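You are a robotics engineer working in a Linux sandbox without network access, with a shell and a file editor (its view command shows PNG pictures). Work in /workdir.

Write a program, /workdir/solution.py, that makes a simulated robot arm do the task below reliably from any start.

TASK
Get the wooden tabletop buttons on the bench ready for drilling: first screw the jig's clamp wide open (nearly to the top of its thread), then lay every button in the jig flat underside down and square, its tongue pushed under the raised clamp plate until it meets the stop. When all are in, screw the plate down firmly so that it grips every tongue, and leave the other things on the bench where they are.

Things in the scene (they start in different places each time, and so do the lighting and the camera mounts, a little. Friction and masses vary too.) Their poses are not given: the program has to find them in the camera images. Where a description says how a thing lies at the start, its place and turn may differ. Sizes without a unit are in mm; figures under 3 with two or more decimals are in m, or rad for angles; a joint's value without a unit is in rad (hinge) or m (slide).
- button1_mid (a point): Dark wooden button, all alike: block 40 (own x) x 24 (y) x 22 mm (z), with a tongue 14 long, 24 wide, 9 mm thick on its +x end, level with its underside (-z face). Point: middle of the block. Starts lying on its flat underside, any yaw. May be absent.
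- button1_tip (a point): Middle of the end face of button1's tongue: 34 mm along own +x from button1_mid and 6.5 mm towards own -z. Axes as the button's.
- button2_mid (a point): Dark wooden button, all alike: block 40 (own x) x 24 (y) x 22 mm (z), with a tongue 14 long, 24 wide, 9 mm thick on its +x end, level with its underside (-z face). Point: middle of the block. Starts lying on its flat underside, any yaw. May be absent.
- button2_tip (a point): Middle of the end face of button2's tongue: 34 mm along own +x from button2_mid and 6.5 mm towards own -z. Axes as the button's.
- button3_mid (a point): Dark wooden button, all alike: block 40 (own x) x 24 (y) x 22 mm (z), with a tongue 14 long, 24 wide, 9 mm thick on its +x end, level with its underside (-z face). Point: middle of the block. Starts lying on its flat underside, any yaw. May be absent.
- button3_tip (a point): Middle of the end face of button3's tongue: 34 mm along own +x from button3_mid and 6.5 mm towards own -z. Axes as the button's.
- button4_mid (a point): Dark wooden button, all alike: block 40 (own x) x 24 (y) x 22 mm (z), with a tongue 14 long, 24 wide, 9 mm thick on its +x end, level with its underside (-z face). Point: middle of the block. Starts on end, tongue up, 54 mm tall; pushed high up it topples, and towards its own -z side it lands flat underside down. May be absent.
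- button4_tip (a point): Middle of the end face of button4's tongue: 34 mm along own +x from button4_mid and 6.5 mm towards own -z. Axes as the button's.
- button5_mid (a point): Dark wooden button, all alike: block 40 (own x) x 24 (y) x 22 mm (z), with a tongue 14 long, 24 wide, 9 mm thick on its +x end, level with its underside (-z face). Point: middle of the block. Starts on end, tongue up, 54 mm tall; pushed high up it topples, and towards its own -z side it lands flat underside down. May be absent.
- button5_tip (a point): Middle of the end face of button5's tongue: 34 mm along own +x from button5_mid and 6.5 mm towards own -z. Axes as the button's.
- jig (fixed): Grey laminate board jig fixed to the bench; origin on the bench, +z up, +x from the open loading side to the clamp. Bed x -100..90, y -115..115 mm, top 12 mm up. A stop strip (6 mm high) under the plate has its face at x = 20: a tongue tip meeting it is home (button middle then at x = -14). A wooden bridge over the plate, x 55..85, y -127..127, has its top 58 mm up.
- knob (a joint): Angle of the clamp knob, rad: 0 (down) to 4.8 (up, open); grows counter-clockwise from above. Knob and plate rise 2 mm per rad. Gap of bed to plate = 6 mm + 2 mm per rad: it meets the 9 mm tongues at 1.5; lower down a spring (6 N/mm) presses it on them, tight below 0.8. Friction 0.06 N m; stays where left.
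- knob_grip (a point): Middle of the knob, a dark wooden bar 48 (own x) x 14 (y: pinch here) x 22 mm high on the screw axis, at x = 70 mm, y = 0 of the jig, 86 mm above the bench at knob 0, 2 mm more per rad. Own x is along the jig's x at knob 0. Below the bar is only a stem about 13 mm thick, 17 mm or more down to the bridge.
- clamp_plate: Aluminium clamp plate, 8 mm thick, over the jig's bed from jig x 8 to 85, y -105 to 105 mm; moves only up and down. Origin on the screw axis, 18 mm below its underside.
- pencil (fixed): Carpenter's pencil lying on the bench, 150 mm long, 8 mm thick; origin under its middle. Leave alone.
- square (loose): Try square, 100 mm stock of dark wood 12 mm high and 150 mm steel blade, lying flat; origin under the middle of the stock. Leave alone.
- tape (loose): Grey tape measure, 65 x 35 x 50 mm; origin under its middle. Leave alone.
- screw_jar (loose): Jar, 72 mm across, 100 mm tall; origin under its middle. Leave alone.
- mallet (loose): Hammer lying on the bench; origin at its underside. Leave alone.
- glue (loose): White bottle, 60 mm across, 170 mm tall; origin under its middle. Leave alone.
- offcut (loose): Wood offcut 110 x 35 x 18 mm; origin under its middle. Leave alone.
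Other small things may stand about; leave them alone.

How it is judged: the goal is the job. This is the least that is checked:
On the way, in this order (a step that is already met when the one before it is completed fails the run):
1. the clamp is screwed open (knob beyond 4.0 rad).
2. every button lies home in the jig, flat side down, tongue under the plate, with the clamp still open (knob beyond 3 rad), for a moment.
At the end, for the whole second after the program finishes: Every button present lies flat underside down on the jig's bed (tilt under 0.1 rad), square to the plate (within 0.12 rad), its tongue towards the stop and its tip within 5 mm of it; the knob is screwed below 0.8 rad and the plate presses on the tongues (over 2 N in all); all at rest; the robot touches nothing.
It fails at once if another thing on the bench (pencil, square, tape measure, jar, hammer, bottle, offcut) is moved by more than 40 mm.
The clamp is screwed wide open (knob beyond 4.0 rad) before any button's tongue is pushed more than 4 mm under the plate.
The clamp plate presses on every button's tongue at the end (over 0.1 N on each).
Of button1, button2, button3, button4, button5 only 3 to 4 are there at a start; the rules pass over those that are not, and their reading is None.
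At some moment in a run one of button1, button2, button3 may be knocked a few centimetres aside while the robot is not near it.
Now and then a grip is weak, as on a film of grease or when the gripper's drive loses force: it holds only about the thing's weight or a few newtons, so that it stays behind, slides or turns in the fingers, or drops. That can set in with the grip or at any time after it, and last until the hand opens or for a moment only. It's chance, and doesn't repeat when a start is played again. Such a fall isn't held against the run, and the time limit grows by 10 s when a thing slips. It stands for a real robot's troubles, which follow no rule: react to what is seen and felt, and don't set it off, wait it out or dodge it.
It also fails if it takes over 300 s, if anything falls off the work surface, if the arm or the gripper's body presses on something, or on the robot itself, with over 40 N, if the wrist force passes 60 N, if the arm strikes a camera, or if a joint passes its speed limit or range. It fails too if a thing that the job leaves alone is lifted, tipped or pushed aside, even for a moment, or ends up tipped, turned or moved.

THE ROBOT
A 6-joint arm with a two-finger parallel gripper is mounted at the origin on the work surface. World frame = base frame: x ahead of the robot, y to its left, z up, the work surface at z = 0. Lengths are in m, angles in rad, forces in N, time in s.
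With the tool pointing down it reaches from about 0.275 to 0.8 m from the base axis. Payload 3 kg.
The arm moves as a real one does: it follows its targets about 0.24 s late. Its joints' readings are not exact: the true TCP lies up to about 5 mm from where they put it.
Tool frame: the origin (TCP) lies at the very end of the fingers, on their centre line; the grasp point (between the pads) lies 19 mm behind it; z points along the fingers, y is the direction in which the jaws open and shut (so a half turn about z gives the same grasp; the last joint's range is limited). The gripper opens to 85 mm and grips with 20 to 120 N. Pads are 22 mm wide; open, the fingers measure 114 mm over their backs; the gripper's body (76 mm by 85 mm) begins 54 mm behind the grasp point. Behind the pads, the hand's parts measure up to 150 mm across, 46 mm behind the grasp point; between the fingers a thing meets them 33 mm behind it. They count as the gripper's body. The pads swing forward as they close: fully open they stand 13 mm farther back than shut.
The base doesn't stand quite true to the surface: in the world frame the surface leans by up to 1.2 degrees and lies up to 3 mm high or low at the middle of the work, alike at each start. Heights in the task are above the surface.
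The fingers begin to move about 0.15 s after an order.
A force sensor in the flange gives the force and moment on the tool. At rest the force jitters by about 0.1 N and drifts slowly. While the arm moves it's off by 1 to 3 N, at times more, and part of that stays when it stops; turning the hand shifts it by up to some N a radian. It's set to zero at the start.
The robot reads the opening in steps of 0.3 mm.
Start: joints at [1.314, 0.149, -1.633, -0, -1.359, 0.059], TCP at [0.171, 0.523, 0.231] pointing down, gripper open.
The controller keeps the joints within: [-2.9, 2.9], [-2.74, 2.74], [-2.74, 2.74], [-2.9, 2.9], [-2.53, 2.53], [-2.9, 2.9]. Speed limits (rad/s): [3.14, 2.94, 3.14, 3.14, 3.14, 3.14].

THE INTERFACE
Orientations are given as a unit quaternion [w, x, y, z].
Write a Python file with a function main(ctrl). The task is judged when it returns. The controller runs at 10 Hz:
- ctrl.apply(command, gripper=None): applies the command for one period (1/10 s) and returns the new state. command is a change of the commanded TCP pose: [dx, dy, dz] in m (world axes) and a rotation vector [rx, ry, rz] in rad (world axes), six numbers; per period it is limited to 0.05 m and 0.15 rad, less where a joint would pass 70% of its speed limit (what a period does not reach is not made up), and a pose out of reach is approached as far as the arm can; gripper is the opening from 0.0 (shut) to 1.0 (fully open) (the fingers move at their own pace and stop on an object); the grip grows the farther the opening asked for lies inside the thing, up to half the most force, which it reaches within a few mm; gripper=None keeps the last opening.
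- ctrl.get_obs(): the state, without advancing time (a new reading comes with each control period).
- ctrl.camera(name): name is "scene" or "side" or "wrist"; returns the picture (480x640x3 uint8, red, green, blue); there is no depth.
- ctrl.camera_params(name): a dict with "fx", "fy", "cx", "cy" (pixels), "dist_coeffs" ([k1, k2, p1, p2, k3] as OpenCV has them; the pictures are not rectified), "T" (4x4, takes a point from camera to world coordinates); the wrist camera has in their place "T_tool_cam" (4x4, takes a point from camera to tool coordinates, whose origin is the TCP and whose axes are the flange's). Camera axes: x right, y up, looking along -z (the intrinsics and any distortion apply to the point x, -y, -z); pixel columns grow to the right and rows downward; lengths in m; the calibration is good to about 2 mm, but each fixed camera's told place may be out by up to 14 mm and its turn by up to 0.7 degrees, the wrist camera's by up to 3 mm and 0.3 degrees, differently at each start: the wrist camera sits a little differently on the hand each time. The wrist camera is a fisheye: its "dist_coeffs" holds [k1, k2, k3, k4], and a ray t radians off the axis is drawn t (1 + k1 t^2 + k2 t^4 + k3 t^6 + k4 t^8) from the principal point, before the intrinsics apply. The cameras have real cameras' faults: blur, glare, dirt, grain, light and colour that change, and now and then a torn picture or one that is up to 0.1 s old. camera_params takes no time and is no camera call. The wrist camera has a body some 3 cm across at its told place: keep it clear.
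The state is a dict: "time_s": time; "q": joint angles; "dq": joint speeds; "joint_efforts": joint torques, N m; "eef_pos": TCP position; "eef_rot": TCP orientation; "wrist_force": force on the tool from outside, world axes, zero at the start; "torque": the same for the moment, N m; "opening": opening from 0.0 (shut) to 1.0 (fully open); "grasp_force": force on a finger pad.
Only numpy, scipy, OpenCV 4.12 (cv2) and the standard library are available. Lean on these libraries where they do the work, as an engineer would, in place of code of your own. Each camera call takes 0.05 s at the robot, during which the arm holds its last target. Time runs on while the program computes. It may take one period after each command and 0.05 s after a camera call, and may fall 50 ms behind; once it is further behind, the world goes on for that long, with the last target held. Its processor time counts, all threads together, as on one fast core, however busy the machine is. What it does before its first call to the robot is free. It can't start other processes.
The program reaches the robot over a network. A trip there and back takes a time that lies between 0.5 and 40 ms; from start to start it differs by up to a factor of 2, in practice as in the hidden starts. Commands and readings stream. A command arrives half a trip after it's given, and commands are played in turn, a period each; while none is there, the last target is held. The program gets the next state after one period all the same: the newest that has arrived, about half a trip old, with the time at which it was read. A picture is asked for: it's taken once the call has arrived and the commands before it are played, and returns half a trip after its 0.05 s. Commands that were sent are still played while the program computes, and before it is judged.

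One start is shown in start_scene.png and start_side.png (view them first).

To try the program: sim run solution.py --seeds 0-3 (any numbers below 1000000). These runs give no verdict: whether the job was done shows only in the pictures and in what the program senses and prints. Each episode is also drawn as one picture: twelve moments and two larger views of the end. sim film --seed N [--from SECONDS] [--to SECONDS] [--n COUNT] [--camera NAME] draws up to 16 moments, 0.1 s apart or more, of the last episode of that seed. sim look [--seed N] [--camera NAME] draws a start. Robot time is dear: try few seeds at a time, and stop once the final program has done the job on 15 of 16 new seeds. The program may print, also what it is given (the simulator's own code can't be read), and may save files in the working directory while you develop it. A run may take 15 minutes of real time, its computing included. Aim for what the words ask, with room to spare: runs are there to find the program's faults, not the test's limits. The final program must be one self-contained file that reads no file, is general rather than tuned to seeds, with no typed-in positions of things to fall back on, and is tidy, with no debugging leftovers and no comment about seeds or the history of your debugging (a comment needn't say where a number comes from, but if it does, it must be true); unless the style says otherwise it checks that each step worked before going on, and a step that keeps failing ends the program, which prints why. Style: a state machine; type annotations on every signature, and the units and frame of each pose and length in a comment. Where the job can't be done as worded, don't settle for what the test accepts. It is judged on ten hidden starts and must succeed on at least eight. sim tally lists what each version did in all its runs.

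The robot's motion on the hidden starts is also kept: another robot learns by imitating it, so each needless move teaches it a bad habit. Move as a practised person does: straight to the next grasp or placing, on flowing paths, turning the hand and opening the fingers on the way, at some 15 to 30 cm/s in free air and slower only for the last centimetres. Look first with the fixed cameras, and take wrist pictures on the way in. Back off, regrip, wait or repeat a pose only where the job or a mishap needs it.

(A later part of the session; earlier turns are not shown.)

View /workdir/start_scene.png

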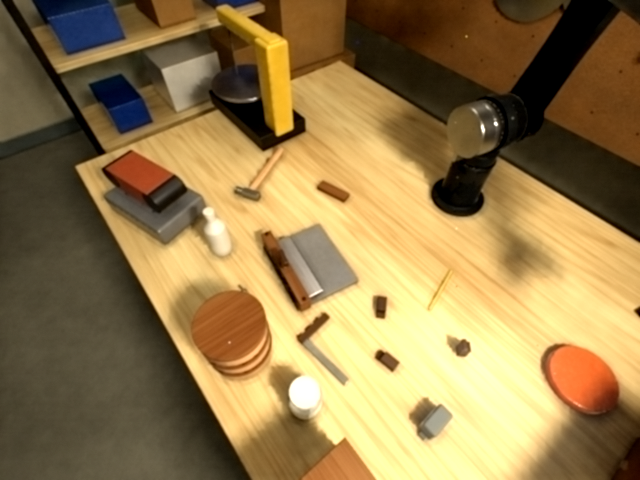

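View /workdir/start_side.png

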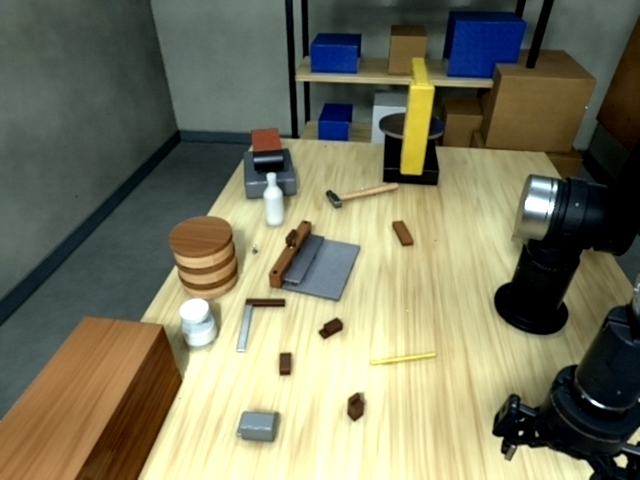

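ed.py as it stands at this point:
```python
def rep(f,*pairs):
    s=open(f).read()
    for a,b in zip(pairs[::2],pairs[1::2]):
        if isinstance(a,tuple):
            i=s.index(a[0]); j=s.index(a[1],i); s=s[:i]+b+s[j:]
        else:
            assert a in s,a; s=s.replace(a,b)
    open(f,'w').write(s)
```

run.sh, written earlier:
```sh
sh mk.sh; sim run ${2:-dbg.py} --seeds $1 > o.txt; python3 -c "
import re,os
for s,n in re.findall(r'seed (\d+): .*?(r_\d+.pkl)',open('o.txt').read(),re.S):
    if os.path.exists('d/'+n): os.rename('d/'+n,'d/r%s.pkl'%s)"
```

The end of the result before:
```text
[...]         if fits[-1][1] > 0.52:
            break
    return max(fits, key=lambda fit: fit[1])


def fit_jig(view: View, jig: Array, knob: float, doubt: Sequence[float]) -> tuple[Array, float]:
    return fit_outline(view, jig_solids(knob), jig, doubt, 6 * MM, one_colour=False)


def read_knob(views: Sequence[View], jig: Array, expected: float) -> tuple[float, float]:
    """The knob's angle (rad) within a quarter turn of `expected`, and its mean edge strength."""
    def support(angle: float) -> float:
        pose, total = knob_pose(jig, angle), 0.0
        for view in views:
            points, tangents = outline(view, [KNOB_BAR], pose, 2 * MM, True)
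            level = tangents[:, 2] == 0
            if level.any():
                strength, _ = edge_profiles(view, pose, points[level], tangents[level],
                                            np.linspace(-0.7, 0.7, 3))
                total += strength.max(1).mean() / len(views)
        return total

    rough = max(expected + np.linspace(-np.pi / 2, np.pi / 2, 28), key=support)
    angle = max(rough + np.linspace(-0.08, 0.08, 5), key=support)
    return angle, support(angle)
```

```bash
cd /workdir && sed -n 262,400p p4.py; cat show.py inj1.py
```

```text

    def close_clamp(self) -> State:
        self.turn_knob(KNOB_TIGHT)
        self.arm.settle(3 * MM)
        view, jig = self.look_at_jig(6 * MM)
        left_at = self.knob
        self.update_knob(view, jig)
        if self.knob > left_at + 0.25:
            print("The knob sprang back: a tongue must be lying high.")
            self.unseat(self.seated)
            return State.OPEN_CLAMP
        over_row = to_local(jig, view.eye)[0] < KNOB_X      # else the clamp and the hand hide it
        if over_row and not self.check_seats(view, jig) and self.loose:
            return State.OPEN_CLAMP     # one is seen astray, not merely lost in glare
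        return State.DONE if self.knob < KNOB_TIGHT_ENOUGH else State.CLOSE_CLAMP

    # ---- looking

    def fixed_views(self) -> list[View]:
        """New pictures from the fixed cameras, their places corrected by the jig's."""
        views = [self.arm.look(name) for name in self.jig_as_seen]
        for view, pose in zip(views, self.jig_as_seen.values()):
            view.eye += (self.jig - pose)[:3]
        return views

    def correct_map(self, error: Array) -> None:
        """Shift what only the fixed cameras have placed by their `error` (m, bench) nearby."""
        self.clutter.corner += error[:2]
        for button in self.loose:
            if button.rough:
                button.pose[:2] += error[:2]

    def look_at_jig(self, doubt: float) -> tuple[View, Array]:
        """A wrist picture and the jig's bench pose in it, sought `doubt` (m) around the known."""
        for _ in range(3):
            view = self.arm.look("wrist")
            known = doubt < 10 * MM
            jig, support = fit_jig(view, self.jig, self.knob,
                                   [doubt, doubt, *((12 * MM, 0.02) if known else (2 * MM, 0.05))])
            if support < .55 or not known: print('    jig', jig, round(support, 2))  #DBG
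            if support > 0.5:
                return view, jig
            self.arm.step()
        raise Failure("the wrist camera cannot make out the jig")

    def update_knob(self, view: View, jig: Array) -> None:
        """Read the knob's angle; an unclear picture leaves the reckoned one standing."""
        angle, support = read_knob([view], jig, self.knob)
        print('    knob', round(self.knob, 2), round(angle, 2), round(support, 2))  #DBG
        if support > 0.48:
            self.knob = angle

    def locate(self, expected: Button) -> Button | None:
        """A close look at a button; the fixed cameras help if it does not lie as expected."""
        view = self.arm.look("wrist")
        if expected.on_bed() and expected.rest is Rest.FLAT:
            places = scan_bed(view, fit_jig(view, self.jig, self.knob, [4 * MM] * 3 + [0.01])[0])
            places.sort(key=lambda local: expected.distance(compose(self.jig, local)))
            if places and expected.distance(compose(self.jig, places[0])) < 22 * MM:
                self.note_bed(places[1:], view, settled=False, but=expected)
                return Button(Rest.FLAT, compose(self.jig, places[0]))
        others = [each for each in self.loose + self.seated if each is not expected]
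        rests = UPRIGHT if expected.rest in UPRIGHT else list(Rest)
        found = None if self.regripping else find_again([view], self.jig, others, rests, expected,
                                                        trust=True)
        if found is None or not found.resembles(expected):
            print('    surprise', found)  #DBG
            found = find_again([view, *self.fixed_views()], self.jig, others, list(Rest), expected,
                               trust=False)
        if found is None:
            return None
        found.pose, support = fit_outline(view, BUTTON[found.rest], found.pose,
                                          [3 * MM, 3 * MM, 0, 0.12], 1.5 * MM)
        print('    support', round(support, 2), end='')  #DBG
        return found if support > 0.42 else None

    def find_loose(self, views: list[View], rests: Sequence[Rest], most: int) -> None:
        """Renew the list of buttons still to load from the `most` clearest spots per view."""
        found = find_buttons(views, self.jig, self.seated, self.decoys, rests, most,
                             self.arm.breathe)
        print('   ', *found[:4], sep=' | ')  #DBG
        least = BUTTON_QUALITY - 0.03 * self.vain_searches
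        self.loose = [each for each in found if each.quality > least]
        del self.loose[MOST_BUTTONS - len(self.seated):]

    def file_button(self, button: Button) -> bool:
        """List a button as seated or as loose; return whether it is seated."""
        x, y, _, yaw = relative(self.jig, button.pose)
        home = (button.rest is Rest.FLAT and abs(x - HOME_X) < 2.5 * MM and abs(yaw) < 0.07
                and abs(y) < LANE_LIMIT + 3 * MM and not self.must_reseat(y))
        (self.seated if home else self.loose).append(button)
        return home

    def note_bed(self, places: list[Array], view: View, settled: bool,
                 but: Button | None = None) -> None:
        """Update the lists from a scan of the bed (`places`: m, rad, jig), but for one button.

        Unless the view is a `settled` one, only a clear shift unseats a button.
        """
        found = [Button(Rest.FLAT, compose(self.jig, local)) for local in places]
        for group in (self.seated, self.loose):
            for known in [each for each in group if each.on_bed() and each is not but]:
                top = to_bench(known.pose, BUTTON_CORNERS[known.rest][1:8:2])
                unreadable = known.rest is not Rest.FLAT or view.behind_hand(top).mean() > 0.3
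                same = [each for each in found
                        if each.distance(known.pose) < (20 * MM if unreadable else 5 * MM)]
                if unreadable or (same and not settled):
                    found = [each for each in found if each not in same]
                else:
                    group.remove(known)
        for button in found[:max(self.count - len(self.seated + self.loose), 0)]:
            self.file_button(button)

    def check_seats(self, view: View, jig: Array) -> bool:
        """Whether all loaded buttons lie home; a second picture confirms any that doesn't.

        `jig` is the jig's bench pose (m, rad) as `view` has it.
        """
        loaded = len(self.seated)
        self.count = max(self.count, loaded)
        self.note_bed(scan_bed(view, jig), view, settled=True)
        if len(self.seated) < loaded:
            self.arm.settle(1.5 * MM)
            view, jig = self.look_at_jig(6 * MM)
            self.loose = [each for each in self.loose
                          if not each.on_bed() or each.rest is not Rest.FLAT]
            self.note_bed(scan_bed(view, jig), view, settled=False)
        if len(self.seated) < loaded:
            print("A loaded button does not lie home.")
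        return len(self.seated) >= loaded

    # ---- planning

    def must_reseat(self, y: float) -> bool:
        return any(abs(y - other) <= 12 * MM for other in self.to_reseat)

    def unseat(self, buttons: Sequence[Button]) -> None:
        """Have seated buttons drawn back and pushed home again."""
        self.to_reseat = [to_local(self.jig, each.pose[:3])[1] for each in buttons]
import re
s=open('/workdir/o.txt').read()
s=re.sub(r'\n {6,}',' ; ',s); s=re.sub(r' +',' ',s); s=re.sub(r'(\.\d{3})\d+',r'\1',s); s=re.sub(r'\n [\d.]+ CHOOSE(?=\n)','',s); s=re.sub(r'\(forces.*?\):','',s);s=re.sub(r'\b0\.(\d)',r'.\1',s)
print(re.sub(r" ; s\d+ -1[345] -?\d+ -?\.0[0-4]"," ok",s))
_step=Arm.step; N=[0,0]
WHEN=[[9,14,99,19,99,22],[6,99,17,99,20,12]]
def step(self):
    if self.held_width and self.held_width>.02:
        N[1]+=1; W=WHEN[int(self.ctrl.camera_params('scene')['T'][0][3]*1e6)%2]
        if N[0]<len(W) and N[1]==W[N[0]]: print('    INJECT',self.pose()[:3]); self.gap_order=self.held_width+.004
    elif N[1]: N[:]=N[0]+1,0
    _step(self)
Arm.step=step
```

```bash
cd /workdir && cat > e.py <<'E'
from ed import rep
rep('p4.py',
'''        if found is None:
            return State.SEARCH
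        if found.resembles''','''        if found is None:
            if 0 < expected.quality < BUTTON_QUALITY:       # it was a doubtful one anyway
                self.decoys = np.vstack([self.decoys, expected.pose[:3]])
            return State.SEARCH
        if found.resembles''',
'''        for _ in range(3):
            view = self.arm.look("wrist")
            known = doubt < 10 * MM
            jig, support = fit_jig(view, self.jig, self.knob,
                                   [doubt, doubt, *((12 * MM, 0.02) if known else (2 * MM, 0.05))])
            if support < .55 or not known: print('    jig', jig, round(support, 2))  #DBG
            if support > 0.5:
                return view, jig
            self.arm.step()
''','''        # Once the jig is known, the doubt is the hand's motion since the picture was taken.
        height_and_yaw = (12 * MM, 0.02) if doubt < 10 * MM else (2 * MM, 0.05)     # m, rad
        for least in (0.5, 0.5, 0.46, 0.42, 0.38):
            view = self.arm.look("wrist")
            jig, support = fit_jig(view, self.jig, self.knob, [doubt, doubt, *height_and_yaw])
            if support < .55 or doubt > .01: print('    jig', jig, round(support, 2))  #DBG
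            if support > least:
                return view, jig
            self.arm.step()
''')
E
python3 e.py && sh run.sh 100-103 && python3 show.py
```

```text
seed 100: ran (67.55 s, 6.05 s of it while the program computed)
 peaks  {'wrist_N': 20.74, 'joint_speed': .42}
 printed:
 r_911932.pkl
 .0 SURVEY ; | [ .590 -.255 0. -.201] | .854 | [.003 .000 .000] | FLAT 421 228 2.72 q0.88 | END 540 159 1.36 q0.87 | END 632 224 2.30 q0.86 | FLAT 295 -330 -1.57 q0.63 | FLAT 299 -273 -1.47 q0.62 ; jig [ .589 -.261 .001 -.206] .64 ; knob 1.57 .74 .58
 4.9 OPEN_CLAMP ; grip 13.7 10 ; knob 4.55 4.53 .54
 11.2 INSPECT ; support .52 END 539 154 1.36 q0.87 -> END 545 158 1.26 q0.72 ; cost .0
 13.8 TOPPLE
 14.9 INSPECT ; support .58 FLAT 554 187 1.26 q0.72 -> FLAT 554 187 1.25 q0.61 ; cost .0
 15.7 LOAD ; grip 23.4 22 ; felt -13.6
 22.3 CHECK ok
 22.7 INSPECT ; support .54 END 636 222 2.30 q0.86 -> END 638 222 2.40 q0.76 ; cost .0
 25.6 TOPPLE
 26.7 INSPECT ; support .62 FLAT 615 243 2.40 q0.76 -> FLAT 616 242 2.40 q0.80 ; cost .0
 27.6 LOAD ; grip 23.4 22 ; s215 None ok ; felt -14.0
 36.4 CHECK ok ok
 A loaded button does not lie home.
 37.3 SEARCH ; | FLAT 447 226 2.83 q0.87 | BACK 675 25 -2.72 q0.65 | RIGHT 589 -414 .10 q0.60 | FLAT 571 -317 3.04 q0.57 ok
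 38.4 SEARCH ; | FLAT 447 226 2.83 q0.87 | FLAT 563 -314 -.10 q0.69 | FLAT 534 -580 -1.47 q0.67 | BACK 675 25 -2.72 q0.64 ok ok
 41.3 INSPECT ; support .58 FLAT 447 226 2.83 q0.87 -> FLAT 453 235 2.83 q0.76 ; cost .0
 44.5 LOAD ; grip 23.4 22 ok ; s224 None ; s639 -15 -62 -.05 ok ; felt -13.9
 53.6 CHECK ok ok ok ok
 A loaded button does not lie home.
 54.0 SEARCH ; | FLAT 294 -336 -1.57 q0.65 | BACK 676 26 -2.72 q0.65 | BACK 714 47 -2.62 q0.62 | BACK 575 -255 2.72 q0.54 ok ok
 55.3 SEARCH ; | FLAT 534 -580 -1.47 q0.68 | LEFT 714 47 -2.72 q0.65 | BACK 675 26 -2.72 q0.65 | FLAT 576 -251 -.10 q0.61 ok ok ok
 58.1 CHOOSE ; | FLAT 533 -581 -1.47 q0.65 | FLAT 400 -464 -2.62 q0.56 | FLAT 479 -304 -1.47 q0.45
 59.1 CLOSE_CLAMP ; grip 13.7 11 ; knob .37 .39 .56 ok ok ok
 Done: all buttons lie home and the clamp is tight.
seed 101: ran (67.38 s, 2.51 s of it while the program computed)
 peaks  {'wrist_N': 21.3, 'joint_speed': .42}
 printed:
 r_912710.pkl
 .0 SURVEY ; | [ .573 -.301 0. .037] | 1.512 | [.002 .000 .000] | END 643 217 2.41 q0.87 | FLAT 503 93 1.78 q0.86 | END 351 254 .73 q0.85 | FLAT 446 219 -.94 q0.84 | FLAT 651 8 .21 q0.63 ; jig [ .566 -.302 .001 .038] .73 ; knob 1.57 1.51 .72
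 4.9 OPEN_CLAMP ; grip 13.7 10 ; knob 4.55 4.57 .71
 10.5 INSPECT ; support .75 FLAT 495 92 1.78 q0.86 -> FLAT 500 90 1.77 q0.81 ; cost .0
 13.1 LOAD ; grip 23.4 22 ; felt -14.1
 19.5 CHECK ok
 19.6 INSPECT ; support .65 END 640 214 2.41 q0.87 -> END 642 211 2.39 q0.79 ; cost .0
 22.8 TOPPLE
 23.9 INSPECT ; support .71 FLAT 619 232 2.39 q0.79 -> FLAT 620 232 2.37 q0.75 ; cost .0
 24.8 LOAD ; grip 23.4 22 ok ; felt -14.0
 32.2 CHECK ok ok
 32.3 INSPECT ; surprise None ; surprise FLAT 412 207 -.73 q0.78 ; support .66 FLAT 445 213 -.94 q0.84 -> FLAT 412 206 -.77 q0.83 ; cost .0
 36.5 INSPECT ; support .74 FLAT 412 206 -.77 q0.83 -> FLAT 413 206 -.79 q0.80 ; cost .0
 37.9 LOAD ; grip 23.4 22 ok ok ; felt -13.4
 45.2 CHECK ok ok ok
 45.2 INSPECT ; support .61 END 351 249 .73 q0.85 -> END 349 260 .78 q0.79 ; cost .0
 48.3 TOPPLE
 49.5 INSPECT ; support .72 FLAT 371 282 .78 q0.79 -> FLAT 371 281 .78 q0.74 ; cost .0
 50.2 LOAD ; grip 23.4 22 ok ; s642 -15 -29 -.07 ok ; felt -12.9
 57.6 CHECK ok ok ok ok
 57.7 CHOOSE ; 
 58.1 CLOSE_CLAMP ; grip 13.7 12 ; knob .37 .35 .7 ok ok ok ok
 Done: all buttons lie home and the clamp is tight.
seed 102: ran (51.9 s, 1.56 s of it while the program computed)
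 peaks  {'wrist_N': 23.16, 'joint_speed': .53}
 printed:
 r_904574.pkl
 .0 SURVEY ; | [ .452 -.230 0. -.076] | 1.087 | [ 0. .000 -.002 ] | FLAT 590 128 -1.88 q0.86 | END 363 229 -.31 q0.83 | FLAT 508 -3 .84 q0.80 | FLAT 652 41 -.10 q0.72 | FLAT 688 39 -3.14 q0.64 ; jig [ .452 -.227 .001 -.082] .62 ; knob 1.57 .89 .61
 4.5 OPEN_CLAMP ; grip 13.7 11 ; knob 4.54 4.53 .64
 10.8 INSPECT ; support .6 FLAT 507 0 .84 q0.80 -> FLAT 512 5 .84 q0.56 ; cost .0
 12.8 LOAD ; grip 23.4 22 ; felt -12.9
 19.2 CHECK ok
 19.3 INSPECT ; surprise None ; support .61 FLAT 595 135 -1.88 q0.86 -> FLAT 620 154 -2.05 q0.78 ; cost 11.0
 22.6 INSPECT ; support .63 FLAT 620 154 -2.05 q0.78 -> FLAT 621 155 -2.05 q0.69 ; cost 11.0
 23.9 LOAD ; grip 23.4 22 ; jig [ .451 -.228 .000 -.070] .54 ok ; felt -14.8
 30.6 CHECK ; jig [ .452 -.227 .003 -.085] .55 ok ok
 30.7 INSPECT ; support .6 END 367 236 -.31 q0.83 -> END 368 241 -.31 q0.71 ; cost .0
 33.4 TOPPLE
 34.5 INSPECT ; support .66 FLAT 398 232 -.31 q0.71 -> FLAT 397 231 -.33 q0.73 ; cost .0
 35.3 LOAD ; grip 23.4 22 ; jig [ .453 -.228 .001 -.080] .5 ok ok ; felt -13.3
 42.1 CHECK ok ok ok
 42.2 CHOOSE ; | FLAT 136 -514 -2.41 q0.65 | FLAT 341 -514 .21 q0.55 | END 436 -320 2.51 q0.46 | FLAT 149 -355 2.72 q0.42
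 43.5 CLOSE_CLAMP ; grip 13.7 11 ; knob .37 .39 .68 ok ok ok
 Done: all buttons lie home and the clamp is tight.
seed 103: ran (80.48 s, 2.27 s of it while the program computed)
 peaks  {'wrist_N': 24.57, 'joint_speed': .54}
 printed:
 r_873304.pkl
 .0 SURVEY ; | [ .461 -.290 0. .157] | 1.319 | [ .002 -.000 .000] | END 378 184 1.88 q0.89 | FLAT 453 111 -1.15 q0.89 | FLAT 512 261 2.62 q0.88 | END 656 205 .42 q0.88 | FLAT 297 -244 -1.57 q0.65 ; jig [ .463 -.296 .000 .150] .68 ; knob 1.57 1.24 .64
 4.6 OPEN_CLAMP ; grip 13.7 13 ; knob 4.55 4.57 .71
 10.5 INSPECT ; support .71 FLAT 455 106 -1.15 q0.89 -> FLAT 460 109 -1.17 q0.81 ; cost .0
 13.8 LOAD ; grip 23.4 22 ; felt -14.4
 20.6 CHECK ok
 20.6 INSPECT ; support .61 END 385 181 1.88 q0.89 -> END 387 183 1.89 q0.73 ; cost .0
 23.5 TOPPLE
 24.6 INSPECT ; support .73 FLAT 377 212 1.89 q0.73 -> FLAT 378 211 1.87 q0.84 ; cost .0
 25.4 LOAD ; grip 23.4 23 ; s790 -16 -97 .34 ; felt -14.0
 32.5 CHECK ; s794 -16 -97 .33 ok
 32.6 INSPECT ; s713 -17 -97 .33 ok ; FLAT 462 -395 .48 q0.00 -> FLAT 461 -395 .48 q0.00 ; cost 1.0
 33.9 RESEAT ; grip 23.6 8
 37.4 INSPECT ; s656 -22 -78 -.01 ok ; FLAT 453 -377 .15 q0.00 -> FLAT 453 -377 .14 q0.00 ; cost .0
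 38.3 NUDGE ; felt [-.044 -.077 .020 -.000]
 41.9 CHECK ok ok
 41.9 INSPECT ; support .73 FLAT 521 259 2.62 q0.88 -> FLAT 520 258 2.64 q0.83 ; cost .0
 45.4 LOAD ; grip 23.4 22 ok ok ; felt -13.8
 52.6 CHECK ok ok ok
 52.7 INSPECT ; support .65 END 665 202 .42 q0.88 -> END 664 198 .42 q0.79 ; cost 21.000
 55.6 STAGE ; grip 23.4 26 ok ok ok
 63.5 INSPECT ; support .56 END 372 -231 .15 q0.79 -> END 371 -231 .18 q0.76 ; cost .0
 64.3 TOPPLE
 65.5 INSPECT ok ok ok ; s901 -51 79 -.01 ; FLAT 401 -226 .18 q0.76 -> FLAT 401 -226 .14 q0.00 ; cost .0
 66.2 NUDGE ; felt [-.044 .079 .020 .000]
 70.7 CHECK ok ok ok ok
 70.7 CHOOSE ; 
 71.2 CLOSE_CLAMP ; grip 13.7 12 ; knob .37 .35 .71 ok ok ok ok
 Done: all buttons lie home and the clamp is tight.
seed 100 drawn, picture: /workdir/pics/film_47_100.png
seed 101 drawn, picture: /workdir/pics/film_47_101.png
seed 102 drawn, picture: /workdir/pics/film_47_102.png
seed 103 drawn, picture: /workdir/pics/film_47_103.png
4 run
```

View /workdir/pics/film_47_100.png

```bash
cd /workdir && cat sh.py t13.py dbgtail.py; python3 sh.py 100 32 60
```

View /workdir/pics/a.png

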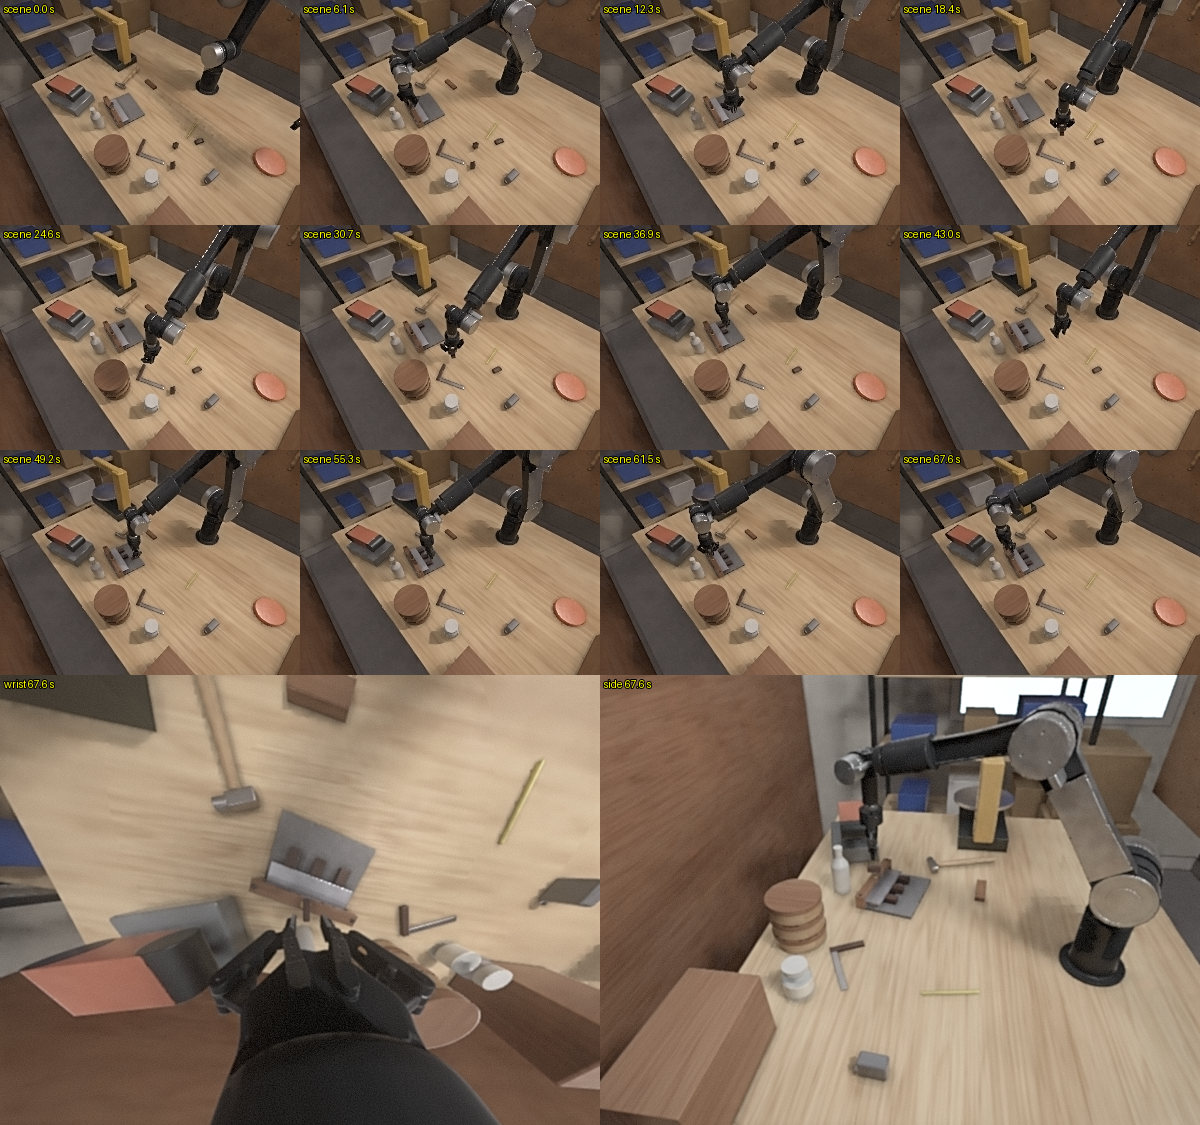

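```text
import sys,pickle,numpy as np,cv2
L,S=pickle.load(open('d/r%s.pkl'%sys.argv[1],'rb'))
o=[]
for t,c,d in S:
    if float(sys.argv[2])<=t<=float(sys.argv[3]) and (c=='wrist' or len(sys.argv)>4):
        im=cv2.resize(d['image'][130:340,195:475] if c=='wrist' else d['image'],(480,360),interpolation=cv2.INTER_CUBIC); cv2.putText(im,'%.1f'%t,(4,20),0,.7,(255,0,0),2);o.append(im)
o=o[:16]
while len(o)%4:o.append(im*0)
cv2.imwrite('pics/a.png',np.vstack([np.hstack(o[i:i+4]) for i in range(0,len(o),4)])[...,::-1])
from dev import *
import solution as S
from solution import *
J={'7a':[.55,-.243,0,-.123],0:[.569,-.091,0,-.217],8:[.634,-.132,0,.118],11:[.404,-.216,0,-.213],6:[.46,-.186,0,-.06],'9a':[.578,-.191,0,.117],5:[.579,-.271,0,-.101],4:[.626,-.164,0,-.187],10:[.479,-.262,0,-.158]}
for seed,j in J.items():
    j=np.array(j);o=[];A=[]
    for t,c,v in shots(S,seed):
        if c!='wrist' or t>75 or np.linalg.norm(v.origin[:2]-j[:2])>.15: continue
        jig,s=fit_jig(v,j,4.5,[.008,.008,.012,.02]); v.hand.append(box(-26,39,-26,39 if v.hand[2][1,1]<-.018 else 17,-22,10)) if v.origin[2]<.072 else 0
        P=scan_bed(v,jig); H=[p for p in P if abs(p[0]+.014)<.0025 and abs(p[3])<.07]; A+=H; o.append('%d:%d%s'%(t,len(H),'+%d'%(len(P)-len(H)) if len(P)>len(H) else ''))
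    print(seed,*o,np.std(A,0)[[0,3]])

import pickle
np.set_printoptions(precision=4,suppress=True,linewidth=200)
LOG=[];SHOTS=[]
Button.__repr__=lambda b:'%s %.0f %.0f %.2f q%.2f'%(b.rest.name,*b.pose[:2]*1e3,b.pose[3],b.quality)
_look=Arm.look
def look(self,c):
    v=_look(self,c); d=dict(v.__dict__); d['image']=v.image.astype('u1'); SHOTS.append((self.obs['time_s'],c,d)); return v
Arm.look=look
_main=main
def main(ctrl):
    n='r_%d.pkl'%(ctrl.camera_params('scene')['T'][0][3]*1e6); print(n)
    try: _main(ctrl)
    finally: pickle.dump((np.array(LOG),SHOTS),open('/workdir/d/'+n,'wb'))
```

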